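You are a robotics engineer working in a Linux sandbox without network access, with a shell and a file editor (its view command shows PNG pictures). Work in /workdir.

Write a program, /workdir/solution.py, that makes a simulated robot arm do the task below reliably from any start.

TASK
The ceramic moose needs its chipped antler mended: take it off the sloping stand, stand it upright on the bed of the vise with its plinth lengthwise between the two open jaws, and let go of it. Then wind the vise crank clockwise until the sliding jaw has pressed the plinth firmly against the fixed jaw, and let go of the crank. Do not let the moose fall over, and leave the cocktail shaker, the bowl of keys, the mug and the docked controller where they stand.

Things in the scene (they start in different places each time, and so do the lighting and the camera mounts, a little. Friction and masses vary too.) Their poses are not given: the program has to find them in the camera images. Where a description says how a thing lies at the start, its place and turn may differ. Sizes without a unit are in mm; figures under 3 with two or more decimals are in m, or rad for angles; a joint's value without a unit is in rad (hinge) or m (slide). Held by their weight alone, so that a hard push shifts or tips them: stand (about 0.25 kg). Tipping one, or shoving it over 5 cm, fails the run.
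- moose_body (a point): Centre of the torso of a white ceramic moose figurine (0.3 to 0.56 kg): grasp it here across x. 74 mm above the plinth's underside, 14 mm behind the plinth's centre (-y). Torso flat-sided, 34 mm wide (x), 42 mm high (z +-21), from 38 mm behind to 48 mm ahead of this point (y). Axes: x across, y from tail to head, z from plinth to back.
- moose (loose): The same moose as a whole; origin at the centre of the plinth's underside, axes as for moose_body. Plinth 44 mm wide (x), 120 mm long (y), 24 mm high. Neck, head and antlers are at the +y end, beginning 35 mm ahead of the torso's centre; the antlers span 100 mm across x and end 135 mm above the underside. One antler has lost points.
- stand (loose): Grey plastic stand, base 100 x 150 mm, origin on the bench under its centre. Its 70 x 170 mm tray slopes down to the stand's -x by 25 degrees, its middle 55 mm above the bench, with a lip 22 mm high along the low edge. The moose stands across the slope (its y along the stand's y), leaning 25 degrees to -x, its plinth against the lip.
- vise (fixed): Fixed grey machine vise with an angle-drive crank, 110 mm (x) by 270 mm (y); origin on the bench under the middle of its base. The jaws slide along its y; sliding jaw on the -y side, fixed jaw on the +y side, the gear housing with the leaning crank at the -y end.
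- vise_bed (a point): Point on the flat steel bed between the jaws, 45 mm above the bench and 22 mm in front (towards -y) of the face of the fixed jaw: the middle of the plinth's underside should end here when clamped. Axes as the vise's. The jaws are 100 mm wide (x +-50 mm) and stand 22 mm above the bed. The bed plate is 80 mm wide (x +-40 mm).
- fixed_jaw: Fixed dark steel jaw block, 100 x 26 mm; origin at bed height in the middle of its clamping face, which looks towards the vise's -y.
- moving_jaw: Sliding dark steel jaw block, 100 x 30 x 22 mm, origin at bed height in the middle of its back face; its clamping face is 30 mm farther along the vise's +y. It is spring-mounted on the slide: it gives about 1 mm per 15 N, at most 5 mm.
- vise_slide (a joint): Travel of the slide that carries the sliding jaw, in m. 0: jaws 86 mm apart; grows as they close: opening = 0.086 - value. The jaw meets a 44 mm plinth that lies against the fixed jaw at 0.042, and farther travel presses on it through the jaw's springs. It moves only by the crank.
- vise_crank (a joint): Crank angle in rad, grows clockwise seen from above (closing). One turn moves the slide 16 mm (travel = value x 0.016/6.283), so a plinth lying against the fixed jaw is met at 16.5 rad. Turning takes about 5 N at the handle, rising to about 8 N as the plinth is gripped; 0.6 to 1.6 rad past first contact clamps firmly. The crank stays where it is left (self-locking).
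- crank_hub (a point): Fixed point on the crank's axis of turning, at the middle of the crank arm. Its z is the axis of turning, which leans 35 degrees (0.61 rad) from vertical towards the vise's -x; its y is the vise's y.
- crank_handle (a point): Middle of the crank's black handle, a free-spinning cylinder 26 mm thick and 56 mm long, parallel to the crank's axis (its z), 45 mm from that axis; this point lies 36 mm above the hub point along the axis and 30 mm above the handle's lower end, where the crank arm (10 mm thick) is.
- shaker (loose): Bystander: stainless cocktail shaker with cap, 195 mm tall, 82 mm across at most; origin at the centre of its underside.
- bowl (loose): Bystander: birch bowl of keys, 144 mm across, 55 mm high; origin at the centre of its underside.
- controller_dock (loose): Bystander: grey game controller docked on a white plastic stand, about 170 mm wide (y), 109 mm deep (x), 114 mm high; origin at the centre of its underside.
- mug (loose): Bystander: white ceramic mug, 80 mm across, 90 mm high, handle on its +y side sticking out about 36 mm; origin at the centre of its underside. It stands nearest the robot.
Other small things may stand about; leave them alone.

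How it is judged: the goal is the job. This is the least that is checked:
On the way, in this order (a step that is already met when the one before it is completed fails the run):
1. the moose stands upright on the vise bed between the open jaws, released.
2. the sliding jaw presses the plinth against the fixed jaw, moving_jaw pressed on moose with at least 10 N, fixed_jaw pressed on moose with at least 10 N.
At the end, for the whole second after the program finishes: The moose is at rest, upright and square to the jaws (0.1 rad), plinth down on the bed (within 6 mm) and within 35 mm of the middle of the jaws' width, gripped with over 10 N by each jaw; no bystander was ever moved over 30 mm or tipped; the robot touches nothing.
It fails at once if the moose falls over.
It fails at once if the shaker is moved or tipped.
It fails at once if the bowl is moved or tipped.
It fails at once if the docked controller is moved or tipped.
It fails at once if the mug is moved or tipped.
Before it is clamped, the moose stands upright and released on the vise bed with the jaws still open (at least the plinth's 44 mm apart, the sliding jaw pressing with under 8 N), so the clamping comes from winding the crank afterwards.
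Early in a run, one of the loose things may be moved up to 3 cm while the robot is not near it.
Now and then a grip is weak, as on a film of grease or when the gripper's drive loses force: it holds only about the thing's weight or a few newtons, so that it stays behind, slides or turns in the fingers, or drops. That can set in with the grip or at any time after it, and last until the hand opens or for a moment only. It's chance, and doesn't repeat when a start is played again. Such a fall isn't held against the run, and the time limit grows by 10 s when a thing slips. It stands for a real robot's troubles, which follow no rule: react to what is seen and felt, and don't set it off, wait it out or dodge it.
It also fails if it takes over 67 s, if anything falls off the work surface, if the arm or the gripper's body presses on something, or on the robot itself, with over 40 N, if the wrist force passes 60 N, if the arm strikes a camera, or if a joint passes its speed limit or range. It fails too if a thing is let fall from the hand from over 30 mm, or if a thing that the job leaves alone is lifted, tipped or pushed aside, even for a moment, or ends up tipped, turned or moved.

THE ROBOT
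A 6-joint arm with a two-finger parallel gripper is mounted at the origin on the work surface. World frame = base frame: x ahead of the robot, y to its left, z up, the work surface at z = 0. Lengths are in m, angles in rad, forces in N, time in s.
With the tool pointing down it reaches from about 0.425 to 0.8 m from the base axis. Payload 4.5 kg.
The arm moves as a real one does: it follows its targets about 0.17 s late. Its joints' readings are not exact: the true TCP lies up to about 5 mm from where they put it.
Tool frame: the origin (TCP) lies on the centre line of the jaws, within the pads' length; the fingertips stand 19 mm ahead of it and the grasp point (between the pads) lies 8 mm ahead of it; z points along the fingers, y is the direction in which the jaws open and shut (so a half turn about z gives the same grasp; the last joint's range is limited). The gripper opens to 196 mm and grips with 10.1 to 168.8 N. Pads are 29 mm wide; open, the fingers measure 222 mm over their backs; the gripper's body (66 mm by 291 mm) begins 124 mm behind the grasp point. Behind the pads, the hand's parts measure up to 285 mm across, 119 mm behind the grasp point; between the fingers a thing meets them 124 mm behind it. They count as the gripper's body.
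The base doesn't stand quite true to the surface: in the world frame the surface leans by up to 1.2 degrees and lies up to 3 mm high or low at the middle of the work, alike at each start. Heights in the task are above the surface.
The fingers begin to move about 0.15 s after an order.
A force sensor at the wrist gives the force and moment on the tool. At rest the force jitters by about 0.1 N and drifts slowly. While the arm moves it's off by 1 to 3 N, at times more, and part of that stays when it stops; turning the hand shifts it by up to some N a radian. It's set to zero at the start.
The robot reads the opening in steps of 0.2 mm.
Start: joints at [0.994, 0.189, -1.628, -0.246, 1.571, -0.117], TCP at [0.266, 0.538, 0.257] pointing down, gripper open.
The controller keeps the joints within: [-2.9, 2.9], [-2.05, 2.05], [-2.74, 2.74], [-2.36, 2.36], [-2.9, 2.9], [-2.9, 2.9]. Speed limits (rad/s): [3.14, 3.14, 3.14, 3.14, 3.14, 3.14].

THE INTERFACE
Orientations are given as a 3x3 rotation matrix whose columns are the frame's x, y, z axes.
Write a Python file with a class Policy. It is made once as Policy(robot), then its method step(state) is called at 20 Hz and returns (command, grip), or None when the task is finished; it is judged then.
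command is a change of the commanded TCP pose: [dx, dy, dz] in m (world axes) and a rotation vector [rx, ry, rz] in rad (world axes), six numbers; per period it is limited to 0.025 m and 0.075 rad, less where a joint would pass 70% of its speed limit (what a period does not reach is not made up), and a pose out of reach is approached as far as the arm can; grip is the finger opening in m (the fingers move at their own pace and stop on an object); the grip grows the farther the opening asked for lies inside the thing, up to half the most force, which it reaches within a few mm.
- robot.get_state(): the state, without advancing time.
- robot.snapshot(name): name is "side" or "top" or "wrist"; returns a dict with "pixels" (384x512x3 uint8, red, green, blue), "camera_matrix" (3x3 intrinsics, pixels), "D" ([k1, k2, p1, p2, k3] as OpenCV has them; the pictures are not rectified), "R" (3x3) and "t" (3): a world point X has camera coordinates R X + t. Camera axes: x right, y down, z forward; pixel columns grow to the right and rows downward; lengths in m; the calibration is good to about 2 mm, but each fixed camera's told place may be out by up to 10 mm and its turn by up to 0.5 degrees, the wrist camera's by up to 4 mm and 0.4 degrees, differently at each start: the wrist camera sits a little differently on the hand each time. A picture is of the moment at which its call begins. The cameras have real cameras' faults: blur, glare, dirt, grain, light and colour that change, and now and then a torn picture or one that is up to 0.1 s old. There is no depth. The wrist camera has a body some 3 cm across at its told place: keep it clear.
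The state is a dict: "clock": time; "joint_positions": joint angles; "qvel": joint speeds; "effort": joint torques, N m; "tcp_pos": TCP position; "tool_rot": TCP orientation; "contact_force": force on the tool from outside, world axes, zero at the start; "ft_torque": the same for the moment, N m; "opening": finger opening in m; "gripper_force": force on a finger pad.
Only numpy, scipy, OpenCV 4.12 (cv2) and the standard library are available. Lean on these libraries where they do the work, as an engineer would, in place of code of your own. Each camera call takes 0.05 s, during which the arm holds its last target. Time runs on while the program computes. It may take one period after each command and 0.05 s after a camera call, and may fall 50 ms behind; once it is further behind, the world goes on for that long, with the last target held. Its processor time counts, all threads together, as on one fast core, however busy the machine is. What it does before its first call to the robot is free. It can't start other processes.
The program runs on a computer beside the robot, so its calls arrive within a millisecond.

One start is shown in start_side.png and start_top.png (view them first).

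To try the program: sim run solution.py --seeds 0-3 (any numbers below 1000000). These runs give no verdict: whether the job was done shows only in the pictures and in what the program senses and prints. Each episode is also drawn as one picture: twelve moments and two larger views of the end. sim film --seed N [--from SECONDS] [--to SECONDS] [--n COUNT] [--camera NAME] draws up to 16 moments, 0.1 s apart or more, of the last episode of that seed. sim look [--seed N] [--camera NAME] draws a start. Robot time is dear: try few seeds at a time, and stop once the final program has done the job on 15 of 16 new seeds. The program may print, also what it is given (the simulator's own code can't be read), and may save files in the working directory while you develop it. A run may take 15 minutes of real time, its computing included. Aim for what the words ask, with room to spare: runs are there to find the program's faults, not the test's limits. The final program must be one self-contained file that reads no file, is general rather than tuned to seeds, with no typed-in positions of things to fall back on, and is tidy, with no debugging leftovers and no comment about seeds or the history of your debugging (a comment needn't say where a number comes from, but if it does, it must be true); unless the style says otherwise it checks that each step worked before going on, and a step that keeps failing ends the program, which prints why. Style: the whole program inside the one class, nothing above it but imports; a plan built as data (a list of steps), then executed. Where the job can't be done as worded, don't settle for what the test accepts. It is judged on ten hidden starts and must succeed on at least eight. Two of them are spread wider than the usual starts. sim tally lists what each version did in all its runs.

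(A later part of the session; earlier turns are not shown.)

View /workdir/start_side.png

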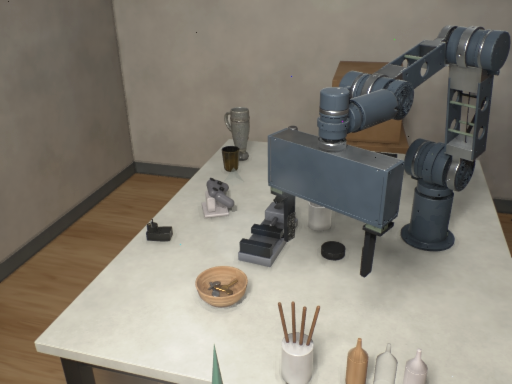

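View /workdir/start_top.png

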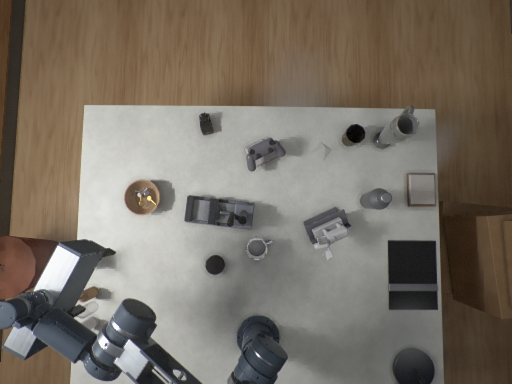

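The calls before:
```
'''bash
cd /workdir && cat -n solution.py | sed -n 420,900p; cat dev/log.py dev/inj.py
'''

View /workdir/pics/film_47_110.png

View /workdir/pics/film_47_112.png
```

```text
   420	        wrist = T[:3, 3] - hand * T[:3, 2]
   421	        radius = np.hypot(*wrist[:2])
   422	        if radius <= offset:
   423	            return None
   424	        q1 = np.arctan2(wrist[1], wrist[0]) - np.arcsin(offset / radius)
   425	        R = self.pose(rotvec=(0, 0, -q1))[:3, :3] @ T[:3, :3]
   426	        pitch = np.arctan2(-R[2, 2], R[0, 2])
   427	        out = np.array([np.sin(pitch), 0, np.cos(pitch)])
   428	        x, z = np.sqrt(radius ** 2 - offset ** 2) - link * out[0], wrist[2] - shoulder - link * out[2]
   429	        cosine = (x * x + z * z - upper ** 2 - fore ** 2) / (2 * upper * fore)
   430	        if abs(cosine) > 1:
   431	            return None
   432	        bend = np.arccos(cosine)
   433	        q2 = np.arctan2(x, z) - np.arctan2(fore * np.sin(bend), upper + fore * cosine)
   434	        return np.array([q1, q2, -bend, pitch - q2 - bend, np.arccos(-R[1, 2]),
   435	                         np.arctan2(-out @ R[:, 1], out @ R[:, 0])])
   436	
   437	    def joint_margin(self, poses, pieces=5):
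   438	        """The least distance from a joint limit, or from a straight elbow, on lines through the poses."""
   439	        shares = np.arange(1, pieces + 1) / pieces
   440	        path = poses if pieces == 1 else poses[:1] + [
   441	            T for a, b in zip(poses, poses[1:]) for T in self.line(a, b, shares)]
   442	        joints = [self.joints_for(T) for T in path]
   443	        if any(q is None for q in joints) or abs(np.diff(joints, axis=0)).max() > np.pi:
   444	            return -np.inf
   445	        return min((self.JOINT_RANGE - np.abs(joints)).min(), np.abs(joints)[:, 2].min() - 0.3)
   446	
   447	    # -------------------------------------------------------------------- motion
   448	
   449	    def tool(self):
   450	        T = np.eye(4)
   451	        T[:3, :3], T[:3, 3] = self.state["tool_rot"], self.state["tcp_pos"]
   452	        return T
   453	
   454	    def force(self):
   455	        return np.array(self.state["contact_force"])
   456	
   457	    def holding(self, width):
   458	        return abs(self.state["opening"] - width + 0.001) < 0.004
   459	
   460	    def firm(self):
   461	        return self.state["gripper_force"] > 30
   462	
   463	    def halt(self):
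   464	        """Stop where the arm is now, rather than at the target that it lags behind."""
   465	        self.target = self.shifted(self.target, (self.tool()[:3, 3] - self.target[:3, 3]).clip(-0.014, 0.014))
   466	
   467	    def wait(self, seconds):
   468	        for _ in range(round(seconds / self.PERIOD)):
   469	            yield
   470	
   471	    def settle(self):
   472	        yield from self.wait(0.2)
   473	        for _ in range(16):
   474	            if np.abs(self.state["qvel"]).max() < 0.01:
   475	                break
   476	            yield
   477	        yield from self.wait(0.1)
   478	
   479	    def move(self, goal, pace=1.0, stop=None):
   480	        """Move smoothly on a straight line, within the speed limits. True if stop() cut it short."""
   481	        start = self.target
   482	        joints = [q for q in map(self.joints_for, self.line(start, goal, np.linspace(0, 1, 11))) if q is not None]
   483	        sweep = 10 * abs(np.diff(joints, axis=0)).max() if len(joints) > 1 else 0
   484	        distance = np.linalg.norm(goal[:3, 3] - start[:3, 3])
   485	        turn = Rotation.from_matrix(start[:3, :3].T @ goal[:3, :3]).magnitude()
   486	        periods = max(distance / 0.022, turn / 0.068, sweep / 0.095) * np.pi / 2
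   487	        count = int(max(periods, 40 * np.sqrt(distance)) / pace) + 1
   488	        for self.target in self.line(start, goal, (1 - np.cos(np.pi * np.arange(1, count + 1) / count)) / 2):
   489	            yield
   490	            if stop and stop():
   491	                return True
   492	        return False
   493	
   494	    def travel(self, goal):
   495	        """Move to a pose above the things, by way of a neutral wrist if the direct turn is barred."""
   496	        if self.joint_margin([self.target, goal]) < 0:
   497	            x, y, z = (self.target[:3, 3] + goal[:3, 3]) / 2
   498	            via = self.pose((x, y, max(z, self.TRAVEL_HEIGHT)), (0, 0, np.arctan2(y, x))) @ self.hand((0, 0, 0))
   499	            yield from self.move(via)
   500	        yield from self.move(goal)
   501	
   502	    def look_from(self, goal):
   503	        if not np.allclose(goal, self.target, atol=0.002):
   504	            yield from self.travel(goal)
   505	            yield from self.settle()
   506	            if np.linalg.norm(self.tool()[:3, 3] - self.target[:3, 3]) > 0.003:
   507	                self.commanded = self.tool()    # the controller has dropped part of a command
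   508	        return self.wrist_view()
   509	
   510	    def reach_and_close(self, grasp, width):
   511	        """Move the open fingers round a thing and close them, letting it centre the hand."""
   512	        self.tare = self.force()
   513	        if (yield from self.move(grasp, 0.7, lambda: np.linalg.norm(self.force() - self.tare) > 10)):
   514	            self.halt()
   515	            return "the fingers ran into something"
   516	        yield from self.settle()
   517	        self.tare = self.force()
   518	        across, closed = grasp[:3, 1], width - 0.008
   519	        periods_closed = 0
   520	        while periods_closed < 7:
   521	            self.grip = max(closed, self.grip - (0.004 if self.grip > width + 0.012 else 0.0015))
   522	            periods_closed += self.grip == closed
   523	            give = np.clip(1.5e-5 * (self.force() - self.tare) @ across, -4e-4, 4e-4)
   524	            self.target = self.shifted(self.target, give * across)
   525	            yield
   526	        if not self.holding(width):
   527	            return "the fingers did not close on it squarely"
   528	        if not self.firm():
   529	            return "the grip is weak"
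   530	
   531	    def lower_until_touch(self, goal, beyond):
   532	        """Lower the hand towards a pose, and a little beyond, until something takes the load.
   533	
   534	        A touch must last to count, and an early one must be firmer."""
   535	        tare = self.force()
   536	        down = goal[:3, 3] - self.target[:3, 3]
   537	        left = np.linalg.norm(down)
   538	        down /= left
   539	        while left > -beyond and self.holding(self.TORSO_WIDTH):
   540	            stride = 0.0012 if left > 0.008 else 0.0005
   541	            self.target = self.shifted(self.target, stride * down)
   542	            left -= stride
   543	            yield
   544	            if (tare - self.force()) @ down > 2.6:
   545	                back = max(0.0, (self.target[:3, 3] - self.tool()[:3, 3]) @ down - 0.001)
   546	                self.target = self.shifted(self.target, -back * down)
   547	                left += back
   548	                yield from self.wait(0.3)
   549	                if (tare - self.force()) @ down > (2.0 if left < 0.01 else 4.0):
   550	                    return True
   551	        return False
   552	
   553	    def let_go(self, opening, retreat):
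   554	        self.grip = opening
   555	        for _ in range(30):
   556	            yield
   557	            if self.state["opening"] > opening - 0.003:
   558	                break
   559	        yield from self.move(retreat)
   560	
   561	    def put_back(self):
   562	        """Return a moose that is not held well to where it was taken from."""
   563	        grasp = self.way["grasp"]
   564	        if self.target[2, 3] > grasp[2, 3] + 0.045:
   565	            yield from self.move(self.shifted(grasp, (0, 0, 0.045)), 0.75)
   566	            yield from self.settle()
   567	        yield from self.lower_until_touch(grasp, 0.003)
   568	        yield from self.let_go(self.AROUND_TORSO, self.way["ready"])
   569	        return "the grip on the moose did not hold"
   570	
   571	    def abandon_carry(self):
   572	        """Rise clear of a moose that has left the fingers, and note where it may have landed."""
   573	        self.moose = self.tool() @ np.linalg.inv(self.way["grasp"]) @ self.moose
   574	        here = self.tool()[:2, 3]
   575	        distance = dict(bed=np.linalg.norm(here - self.way["place"][:2, 3]),
   576	                        stand=np.linalg.norm(here - self.stand[:2]), bench=0.06)
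   577	        self.sites, self.felt_bed = sorted(distance, key=distance.get), False
   578	        height = max(self.TRAVEL_HEIGHT, self.target[2, 3])
   579	        yield from self.let_go(self.AROUND_TORSO, self.at_height(self.target, height))
   580	        return "the moose fell from the fingers"
   581	
   582	    # ------------------------------------------------------------------ geometry
   583	
   584	    @staticmethod
   585	    def pose(xyz=(0, 0, 0), rotvec=(0, 0, 0)):
   586	        T = np.eye(4)
   587	        T[:3, :3] = cv2.Rodrigues(np.array(rotvec, float))[0]
   588	        T[:3, 3] = xyz
   589	        return T
   590	
   591	    @staticmethod
   592	    def apply(T, points):
   593	        return np.asarray(points) @ T[:3, :3].T + T[:3, 3]
   594	
   595	    @staticmethod
   596	    def heading(T):
   597	        """The yaw of a pose, taken from its y axis."""
   598	        return np.arctan2(-T[0, 1], T[1, 1])
   599	
   600	    @staticmethod
   601	    def levelled(p):
   602	        """The same parameters, at the bench's nominal height and without lean."""
   603	        return np.r_[p[:2], 0, 0, 0, p[5:]]
   604	
   605	    @staticmethod
   606	    def grid(x, y, z, step):
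   607	        """Shifts up to +-x, +-y and +-z."""
   608	        counts = [round(span / step) for span in (x, y, z)]
   609	        return step * (np.indices([2 * n + 1 for n in counts]).reshape(3, -1).T - counts)
   610	
   611	    def shifted(self, T, xyz):
   612	        return self.pose(xyz) @ T
   613	
   614	    def at_height(self, T, z):
   615	        return self.shifted(T, (0, 0, z - T[2, 3]))
   616	
   617	    def placed(self, p):
   618	        return self.pose(p[:3], (p[3], p[4], 0)) @ self.pose(rotvec=(0, 0, p[5]))
   619	
   620	    def hand(self, point, side=1, pitch=0.0):
   621	        """A tool pose that points down in some frame, its x along that frame's +-x."""
   622	        return self.pose(point, (0, -pitch, 0)) @ np.diag([side, -side, -1, 1.0])
   623	
   624	    def line(self, start, end, shares):
   625	        turn = Rotation.from_matrix(start[:3, :3].T @ end[:3, :3]).as_rotvec()
   626	        return [self.shifted(start @ self.pose(rotvec=s * turn), s * (end[:3, 3] - start[:3, 3])) for s in shares]
   627	
   628	    # -------------------------------------------------------------------- models
   629	
   630	    @staticmethod
   631	    def solid(link, shade, corners):
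   632	        """A convex part on one of a model's links, corners in mm. Shade: 0 black, 1 as the bench."""
   633	        hull = ConvexHull(np.array(corners, float) / 1000)
   634	        ends, sides = [], []
   635	        for face, (vertices, neighbours) in enumerate(zip(hull.simplices, hull.neighbors)):
   636	            for k, other in enumerate(neighbours):
   637	                if face < other and hull.equations[face, :3] @ hull.equations[other, :3] < 0.9999:
   638	                    ends.append(hull.points[np.delete(vertices, k)])
   639	                    sides.append(hull.equations[[face, other]])
   640	        return dict(link=link, shade=shade, ends=np.array(ends), sides=np.array(sides),
   641	                    planes=np.unique(hull.equations.round(6), axis=0))
   642	
   643	    def box(self, link, shade, xs, ys, zs):
   644	        return self.solid(link, shade, [(x, y, z) for x in xs for y in ys for z in zs])
   645	
   646	    def rod(self, link, shade, x, y, zs, radius):
   647	        angles = np.arange(12) * np.pi / 6
   648	        return self.solid(link, shade, [(x + 1.02 * radius * np.cos(a), y + 1.02 * radius * np.sin(a), z)
   649	                                        for a in angles for z in zs])
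   650	
   651	    def blob(self, link, shade, centres, radius):
   652	        """The hull of equal balls."""
   653	        ball = np.indices((3, 3, 3)).reshape(3, -1).T - 1.0
   654	        ball = ball[ball.any(1)]
   655	        ball *= 1.03 * radius / np.linalg.norm(ball, axis=1, keepdims=True)
   656	        return self.solid(link, shade, (np.array(centres)[:, None] + ball).reshape(-1, 3))
   657	
   658	    def build_models(self):
   659	        box, rod, blob = self.box, self.rod, self.blob
   660	        body = [
   661	            box(0, 0.55, (-55, 55), (-242, 27), (0, 25)),       # base
   662	            box(0, 0.80, (-40, 40), (-169, 0), (25, 45)),       # bed
   663	            box(0, 0.25, (-50, 50), (0, 26), (25, 67)),         # fixed jaw
   664	            box(0, 0.70, (-42, 42), (-241, -169), (25, 77)),    # gear housing
   665	            box(1, 0.25, (-50, 50), (-116, -86), (45, 67)),     # sliding jaw
   666	        ]
   667	        shadows = [box(0, 0.40, (-40, 40), (-10, 0), (45, 46)), box(1, 0.40, (-50, 50), (-130, -116), (45, 46))]
   668	        hub = [rod(3, 0.45, 0, 0, (-55, -7), 13), rod(3, 0.05, 0, 0, (-7, 7), 15.5)]
   669	        crank = [box(2, 0.05, (0, 54), (-8, 8), (-5, 5)), rod(2, 0.05, 45, 0, (6, 62), 13)]
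   670	        stand = [
   671	            box(1, 0.45, (-50, 50), (-75, 75), (0, 6)),         # base
   672	            box(1, 0.45, (-20, 20), (-60, 60), (6, 42)),        # post
   673	            box(2, 0.45, (-35, 35), (-85, 85), (-7, 0)),        # tray
   674	            box(2, 0.45, (-35, -29), (-85, 85), (0, 21)),       # lip
   675	        ]
   676	        moose = [
   677	            box(0, 1, (-22, 22), (-60, 60), (0, 24)),           # plinth
   678	            blob(0, 1, [(x, y, z) for x in (-12, 12) for y in (-47, 29) for z in (58, 90)], 5),  # torso
   679	            blob(0, 1, [(0, 12, 92), (0, 22, 92)], 13),         # hump
   680	            blob(0, 1, [(0, 28, 84), (0, 44, 104)], 12),        # neck
   681	            blob(0, 1, [(0, 48, 107), (0, 75, 93)], 12),        # head
   682	            *[box(0, 1, (-16, 16), (y - 7, y + 7), (24, 55)) for y in (-40, 20)],  # legs
   683	            *[self.solid(0, 1, [(side * x, y, z + dz) for x, z in ((15, 112), (48, 124))
   684	                                for y in (40.5, 64.5) for dz in (-2, 2)]) for side in (-1, 1)],  # antlers
   685	            *[self.solid(0, 1, [(x + dx, y, z + dz) for x, y, z in ends for dx in (-2.5, 2.5) for dz in (-2, 2)])
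   686	              for ends in [((20 + 8.8 * k, 63, 115 + 3.2 * k), (20 + 11.7 * k, 75, 122 + 2.5 * k))
   687	                           for k in range(4)]],                 # points of the whole antler
   688	        ]
   689	        fingers = [box(link, 0.2, (-14.5, 14.5), (0, side * 13), (-110, 19)) for link, side in ((0, 1), (1, -1))]
   690	        vise_behind = [dict(part, link=part["link"] + 1) for part in body]
   691	
< truncated lines 273-284 >
...hind, True),
   704	            "fingers": model(self.finger_links, fingers),
   705	        }
   706	        self.templates = {"vise body": self.plan_template("vise body", np.r_[np.zeros(6), 0.01, 0]),
   707	                          "stand from afar": self.plan_template("stand from afar", np.zeros(7))}
   708	
   709	    def vise_links(self, p):
   710	        """Body, sliding jaw, crank and hub for (pose, slide travel, clockwise crank phase)."""
   711	        body = self.placed(p)
   712	        hub = body @ self.pose(self.HUB, (0, -self.CRANK_LEAN, 0))
   713	        return [body, body @ self.pose((0, p[6], 0)), hub @ self.pose(rotvec=(0, 0, -p[7])), hub]
   714	
   715	    def stand_links(self, p):
   716	        """Moose, base and tray for (pose, the moose's place along the lip)."""
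   717	        base = self.placed(p)
   718	        tray = base @ self.pose((0, 0, 0.055), (0, -self.TRAY_SLOPE, 0))
   719	        return [tray @ self.pose((-0.007, p[6], 0)), base, tray]
   720	
   721	    def finger_links(self, p):
   722	        """Both fingers for (pose, opening)."""
   723	        return [self.placed(p) @ self.pose((0, side * p[6] / 2, 0)) for side in (1, -1)]
   724	
   725	    # -------------------------------------------------------------------- vision
   726	
   727	    @staticmethod
   728	    def make_view(shot):
   729	        """A rectified grey picture with its camera, and a mask of the pixels that can be used."""
   730	        K = np.array(shot["camera_matrix"])
   731	        grey = cv2.cvtColor(np.ascontiguousarray(shot["pixels"]), cv2.COLOR_RGB2GRAY)
   732	        grey = cv2.undistort(grey, K, np.array(shot["D"])).astype(np.float32)
   733	        T = np.eye(4)
   734	        T[:3, :3], T[:3, 3] = shot["R"], shot["t"]
   735	        return dict(grey=grey, K=K, T=T, clear=np.pad(np.ones(np.array(grey.shape) - 8, bool), 4), fields={})
   736	
   737	    def wrist_view(self):
   738	        """A wrist picture with the hand masked out. The fingers in the first one correct the camera's place."""
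   739	        view = self.make_view(self.robot.snapshot("wrist"))
   740	        tool = self.tool()
   741	        view["T"] = view["T"] @ tool
   742	        view["clear"][int(self.project(view, (-0.016, 0, 0))[1]):] = False
   743	        fingers = np.r_[np.zeros(6), self.state["opening"]]
   744	        if self.mount is None:
   745	            p = self.fit("fingers", fingers, [0.003, 0.003, 0.003, 0, 0, 0.005, 0], [view], (8, 4, 2))
   746	            self.mount = self.placed(self.levelled(p))
   747	        view["T"] = view["T"] @ self.mount
   748	        hidden = np.zeros(view["clear"].shape, np.uint8)
   749	        for part, link in zip(self.models["fingers"]["parts"], self.finger_links(fingers)):
   750	            corners = self.project(view, self.apply(link, part["ends"].reshape(-1, 3)))
   751	            cv2.fillConvexPoly(hidden, cv2.convexHull(corners.round().astype(np.int32)), 1)
   752	        view["clear"] &= cv2.dilate(hidden, np.ones((7, 7))) == 0
   753	        view["T"] = view["T"] @ np.linalg.inv(tool)
   754	        return view
   755	
   756	    def project(self, view, points):
   757	        pixels = self.apply(view["K"] @ view["T"][:3], points)
   758	        return pixels[..., :2] / pixels[..., 2:]
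   759	
   760	    @staticmethod
   761	    def sample(image, uv):
   762	        uv = uv.astype(np.float32)
   763	        return cv2.remap(image, uv[..., 0], uv[..., 1], cv2.INTER_LINEAR, borderMode=cv2.BORDER_REPLICATE)
   764	
   765	    @staticmethod
   766	    def cast(parts, links, eye, targets):
   767	        """The shade first met on each ray from the eye, and where (1 is at the target)."""
   768	        shade, reach = np.ones(len(targets)), np.full(len(targets), 2.0)
   769	        rays = (targets - eye).T.astype(np.float32)
   770	        for part in parts:
   771	            T = links[part["link"]]
   772	            normals = part["planes"][:, :3] @ T[:3, :3].T
   773	            height = (normals @ (eye - T[:3, 3]) + part["planes"][:, 3]).astype(np.float32)
   774	            slope = normals.astype(np.float32) @ rays + np.float32(1e-12)
   775	            t = -height[:, None] / slope
   776	            enter = np.where(slope < 0, t, 0).max(0)
   777	            hit = (enter < np.where(slope > 0, t, np.inf).min(0)) & (enter < reach)
   778	            shade[hit], reach[hit] = part["shade"], enter[hit]
   779	        return shade, reach
   780	
   781	    def outline(self, name, p, view, spacing=3.0):
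   782	        """Points some pixels apart on a model's visible edges, with normals from dark to light."""
   783	        model = self.models[name]
   784	        links = model["links"](p)
   785	        eye = np.linalg.inv(view["T"])[:3, 3]
   786	        pixel = np.linalg.norm(links[0][:3, 3] - eye) / view["K"][0, 0]
   787	        ends, link = [], []
   788	        for part in model["parts"]:
   789	            T = links[part["link"]]
   790	            facing = part["sides"] @ np.r_[(eye - T[:3, 3]) @ T[:3, :3], 1] > 0
   791	            ends.append(part["ends"][facing[:, 0] != facing[:, 1]])
   792	            link += [part["link"]] * len(ends[-1])
   793	        ends = np.concatenate(ends)
   794	        along = ends[:, 1] - ends[:, 0]
   795	        length = np.linalg.norm(along, axis=1)
   796	        count = np.ceil(length / (spacing * pixel)).astype(int)
   797	        edge = np.repeat(np.arange(len(count)), count)
   798	        share = (np.arange(len(edge)) - (count.cumsum() - count)[edge] + 0.5) / count[edge]
   799	        local = np.c_[ends[edge, 0] + share[:, None] * along[edge], np.ones(len(edge))]
   800	        link = np.array(link)[edge]
   801	        frames = np.array(links)[link, :3]
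   802	        points = np.einsum("nij,nj->ni", frames, local)
   803	        tangent = np.einsum("nij,nj->ni", frames[:, :, :3], along[edge])
   804	
   805	        aside = np.cross(tangent, points - eye)
   806	        aside *= 0.7 * pixel / np.linalg.norm(aside, axis=1, keepdims=True)
   807	        shade, reach = np.reshape(
   808	            self.cast(model["scene"], links, eye, np.r_[points + aside, points, points - aside]), (2, 3, -1))
   809	        contrast = shade[0] - shade[2]
   810	        signed = abs(contrast) > 0.18
   811	        faint = (shade.min(0) == 1) & (abs(reach[0] - reach[2]) > 0.04) & model["faint"]
   812	
   813	        uv = self.project(view, points)
   814	        normal = (self.project(view, points + 1e-3 * tangent) - uv)[:, ::-1] * (1, -1)
   815	        normal /= np.linalg.norm(normal, axis=1, keepdims=True) + 1e-12
   816	        normal[((self.project(view, points + aside) - uv) * normal).sum(1) * contrast < 0] *= -1
   817	        col, row = np.clip(uv, 0, np.array(view["clear"].shape[::-1]) - 1).astype(int).T
   818	        keep = np.flatnonzero((reach[1] > 0.997) & (signed | faint) & view["clear"][row, col])
   819	        cell = np.c_[uv / (0.6 * spacing), 2 * normal].round() @ (1, 1e3, 1e6, 1e7)
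   820	        keep = keep[np.unique(cell[keep], return_index=True)[1]]
   821	        lengthwise = (abs(along[:, 1]) > 0.7 * length)[edge]
   822	        edges = dict(local=local, link=link, normal=normal, uv=uv, points=points, signed=signed,
   823	                     group=np.where(link == 0, lengthwise, 1 + link))
   824	        return {key: values[keep] for key, values in edges.items()}
   825	
   826	    @staticmethod
   827	    def edge_field(grey, blur):
   828	        """The direction from dark to light at each pixel: of unit length at a clear edge, else short."""
   829	        smooth = cv2.GaussianBlur(np.log(grey + 20), (0, 0), blur)
   830	        dx, dy = (cv2.Sobel(smooth, cv2.CV_32F, *d, scale=blur / 8) for d in ((1, 0), (0, 1)))
   831	        size = cv2.magnitude(dx, dy) + 0.03
   832	        return cv2.merge([dx / size, dy / size])
   833	
   834	    def support(self, view, edges, uv, blur):
   835	        """How well a picture agrees with an outline put at uv (guesses x points x 2), from 0 to 1.
   836	
   837	        Each link, and both edge directions of the main link, must agree for a high score."""
   838	        groups = [edges["group"] == g for g in np.flatnonzero(np.bincount(edges["group"]) > 3)]
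   839	        if not groups:
   840	            return np.zeros(len(uv))
   841	        if blur not in view["fields"]:
   842	            view["fields"][blur] = self.edge_field(view["grey"], blur)
   843	        agreement = np.einsum("gij,ij->gi", self.sample(view["fields"][blur], uv), edges["normal"].astype(np.float32))
   844	        agreement *= np.where(edges["signed"], abs(agreement), agreement)
   845	        return np.prod([agreement[:, g].mean(1).clip(0.02) for g in groups], axis=0) ** (1 / len(groups))
   846	
   847	    def score(self, name, p, view, blur=1.0):
   848	        edges = self.outline(name, p, view)
   849	        return self.support(view, edges, edges["uv"][None], blur)[0]
   850	
   851	    def search(self, name, p, view, shifts, turns, axis=2, blur=2.0):
   852	        """The best of some shifts, and turns about one axis, of a model from p; and its support."""
   853	        edges = self.outline(name, p, view, 3 * blur)
   854	        best, best_score = p, 0.0
   855	        for turn in turns if len(edges["uv"]) else ():
   856	            centre = edges["points"].mean(0)
   857	            spin = self.pose(centre, turn * np.eye(3)[axis]) @ self.pose(-centre)
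   858	            uv = self.project(view, self.apply(spin, edges["points"]) + shifts[:, None])
   859	            scores = self.support(view, edges, uv, blur)
   860	            if scores.max() > best_score:
   861	                best, best_score = np.r_[self.apply(spin, p[:3]) + shifts[scores.argmax()], p[3:]], scores.max()
   862	                best[3 + axis] += turn
   863	        return best, best_score
   864	
   865	    def candidates(self, name, p, view, slides, span, count):
   866	        """The best poses on the bench around p, trying several places of the model's sliding link."""
   867	        shifts, turns = self.grid(span, span, 0, 0.004), np.arange(-0.12, 0.13, 0.06)
   868	        found = [self.search(name, np.r_[p[:6], slide, p[7:]], view, shifts, turns) for slide in slides]
   869	        return [q for q, _ in sorted(found, key=lambda f: -f[1])[:count]]
   870	
   871	    def match(self, view, edges, reach):
   872	        """The nearest clear step in shade along each edge normal, and a weight for it."""
   873	        offsets = np.arange(-reach - 1.5, reach + 1.6, 0.5)
   874	        line = edges["uv"][:, None] + offsets[:, None] * edges["normal"][:, None]
   875	        tangent = (edges["normal"][:, ::-1] * (1, -1))[:, None]
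   876	        profile = sum(self.sample(view["grey"], line + k * tangent) for k in (-1, 0, 1)) / 3
   877	        rise = profile[:, 4:] - profile[:, :-4]
   878	        rise = np.where(edges["signed"][:, None], rise, abs(rise))
   879	        middle = rise[:, 1:-1]
   880	        contrast = middle / (profile[:, 3:-3] + 30) * ((middle >= rise[:, :-2]) & (middle > rise[:, 2:]))
   881	        k = (np.sqrt(contrast.clip(0)) * np.exp(-0.5 * (offsets[3:-3] / reach) ** 2)).argmax(1)
   882	        n = np.arange(len(k))
   883	        a, b, c = rise[n, k], rise[n, k + 1], rise[n, k + 2]
   884	        found = offsets[k + 3] + 0.25 * np.clip((a - c) / np.minimum(a - 2 * b + c, -1e-3), -1, 1)
   885	        return edges["uv"] + found[:, None] * edges["normal"], np.clip((contrast[n, k] - 0.03) / 0.15, 0, 1)
   886	
   887	    def fit(self, name, p, sigma, views, reaches, prior=None):
   888	        """Fit a model to the edges in some views, each parameter within about sigma of its prior.
   889	
   890	        Glare makes light areas look larger, so a common shift of all edges is fitted as well."""
   891	        prior, sigma = np.array(p if prior is None else prior, float), np.array(sigma, float)
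   892	        free = sigma > 0
   893	
   894	        def parameters(x):
   895	            q = np.array(p, float)
   896	            q[free] = prior[free] + x[:-1] * sigma[free]
   897	            return q
   898	
   899	        def residuals(x, matches, scale):
   900	            frames = np.array(self.models[name]["links"](parameters(x)))[:, :3]


import pickle, traceback
class Rec:
    def __init__(s,r,o): s.r=r; s.o=o
    def snapshot(s,n):
        c=s.r.snapshot(n); s.o.shots.append((n,s.o.state,c,s.o.phase)); return c
Base=Policy
class Policy(Base):
    def __init__(s,r):
        np.set_printoptions(precision=4,suppress=True,linewidth=200)
        s.shots=[];s.log=[];s.phase='';s.trace=None
        super().__init__(Rec(r,s))
        def wrap(n,a):
            def f():
                s.phase=n
                return (yield from a())
            return f
        s.plan=[(n,wrap(n,a),b) for n,a,b in s.plan]
    def score(s,n,p,v,*a):
        r=super().score(n,p,v,*a)
        if n.startswith('moose'): print('%.1f'%s.state['clock'],n,p,r)
        return r
    def note(s,*a):
        if a[0]=='spot': return
        if a[0]=='vise': a=a[:3]
        print('%.1f'%s.state['clock'],*[round(float(x),4) if isinstance(x,(float,np.floating)) else x for x in a])
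    def step(s,st):
        try: c=super().step(st)
        except Exception: print(traceback.format_exc()); c=None
        s.log.append((st,s.target,s.grip,s.phase,s.trace)); s.trace=None
        if c is None or (np.linalg.norm(st['contact_force'])>45 and not hasattr(s,'sv')):
            s.sv=1
            k='%08x'%(int(s.shots[0][2]['t'][0]*1e9)&0xffffffff)
            print('saved',k)
            pickle.dump(dict(log=s.log,shots=s.shots,vise=s.vise,stand=getattr(s,'stand',None),mount=s.mount),open(f'data/s_{k}.pkl','wb'))
        return c


Logged=Policy
class Policy(Logged):
    def step(s,st):
        st=dict(st); ph=s.phase; n=s.__dict__.setdefault('n',{}); n[ph]=n.get(ph,0)+1; over=None
        first=lambda name: ph==name and not s.failures[name]
        if 'stay' in MODE and first('lift moose') and s.grip<.03:
            over=.0345; st['opening']=.0337; st['gripper_force']=84.
        if 'fade' in MODE and first('carry moose') and n[ph]>10 and s.grip<.03:
            over=.0339
        if 'slide' in MODE and ph=='carry moose' and K<=n[ph]<K+3:
            over=.0345
        if 'slide' in MODE and ph=='carry moose' and 0: print(st['opening'],st['gripper_force'],st['contact_force'])
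        if 'off' in MODE and ph=='grasp moose' and s.sites[0]=='stand':
            s.way0=getattr(s,'way0',None)
            if hasattr(s,'way') and s.way0 is None:
                s.way0=1; d=s.placed(s.vise)[:3,0]*.026
                for k in('hover','place'): s.way[k]=s.shifted(s.way[k],d)
        if 'handle' in MODE and first('wind crank') and n[ph]>60 and s.grip<.03:
            over=.027
            if st['opening']>.022: st['opening']=.0242; st['gripper_force']=84.
        c=super().step(st)
        return c if c is None or over is None else (c[0],over)
```

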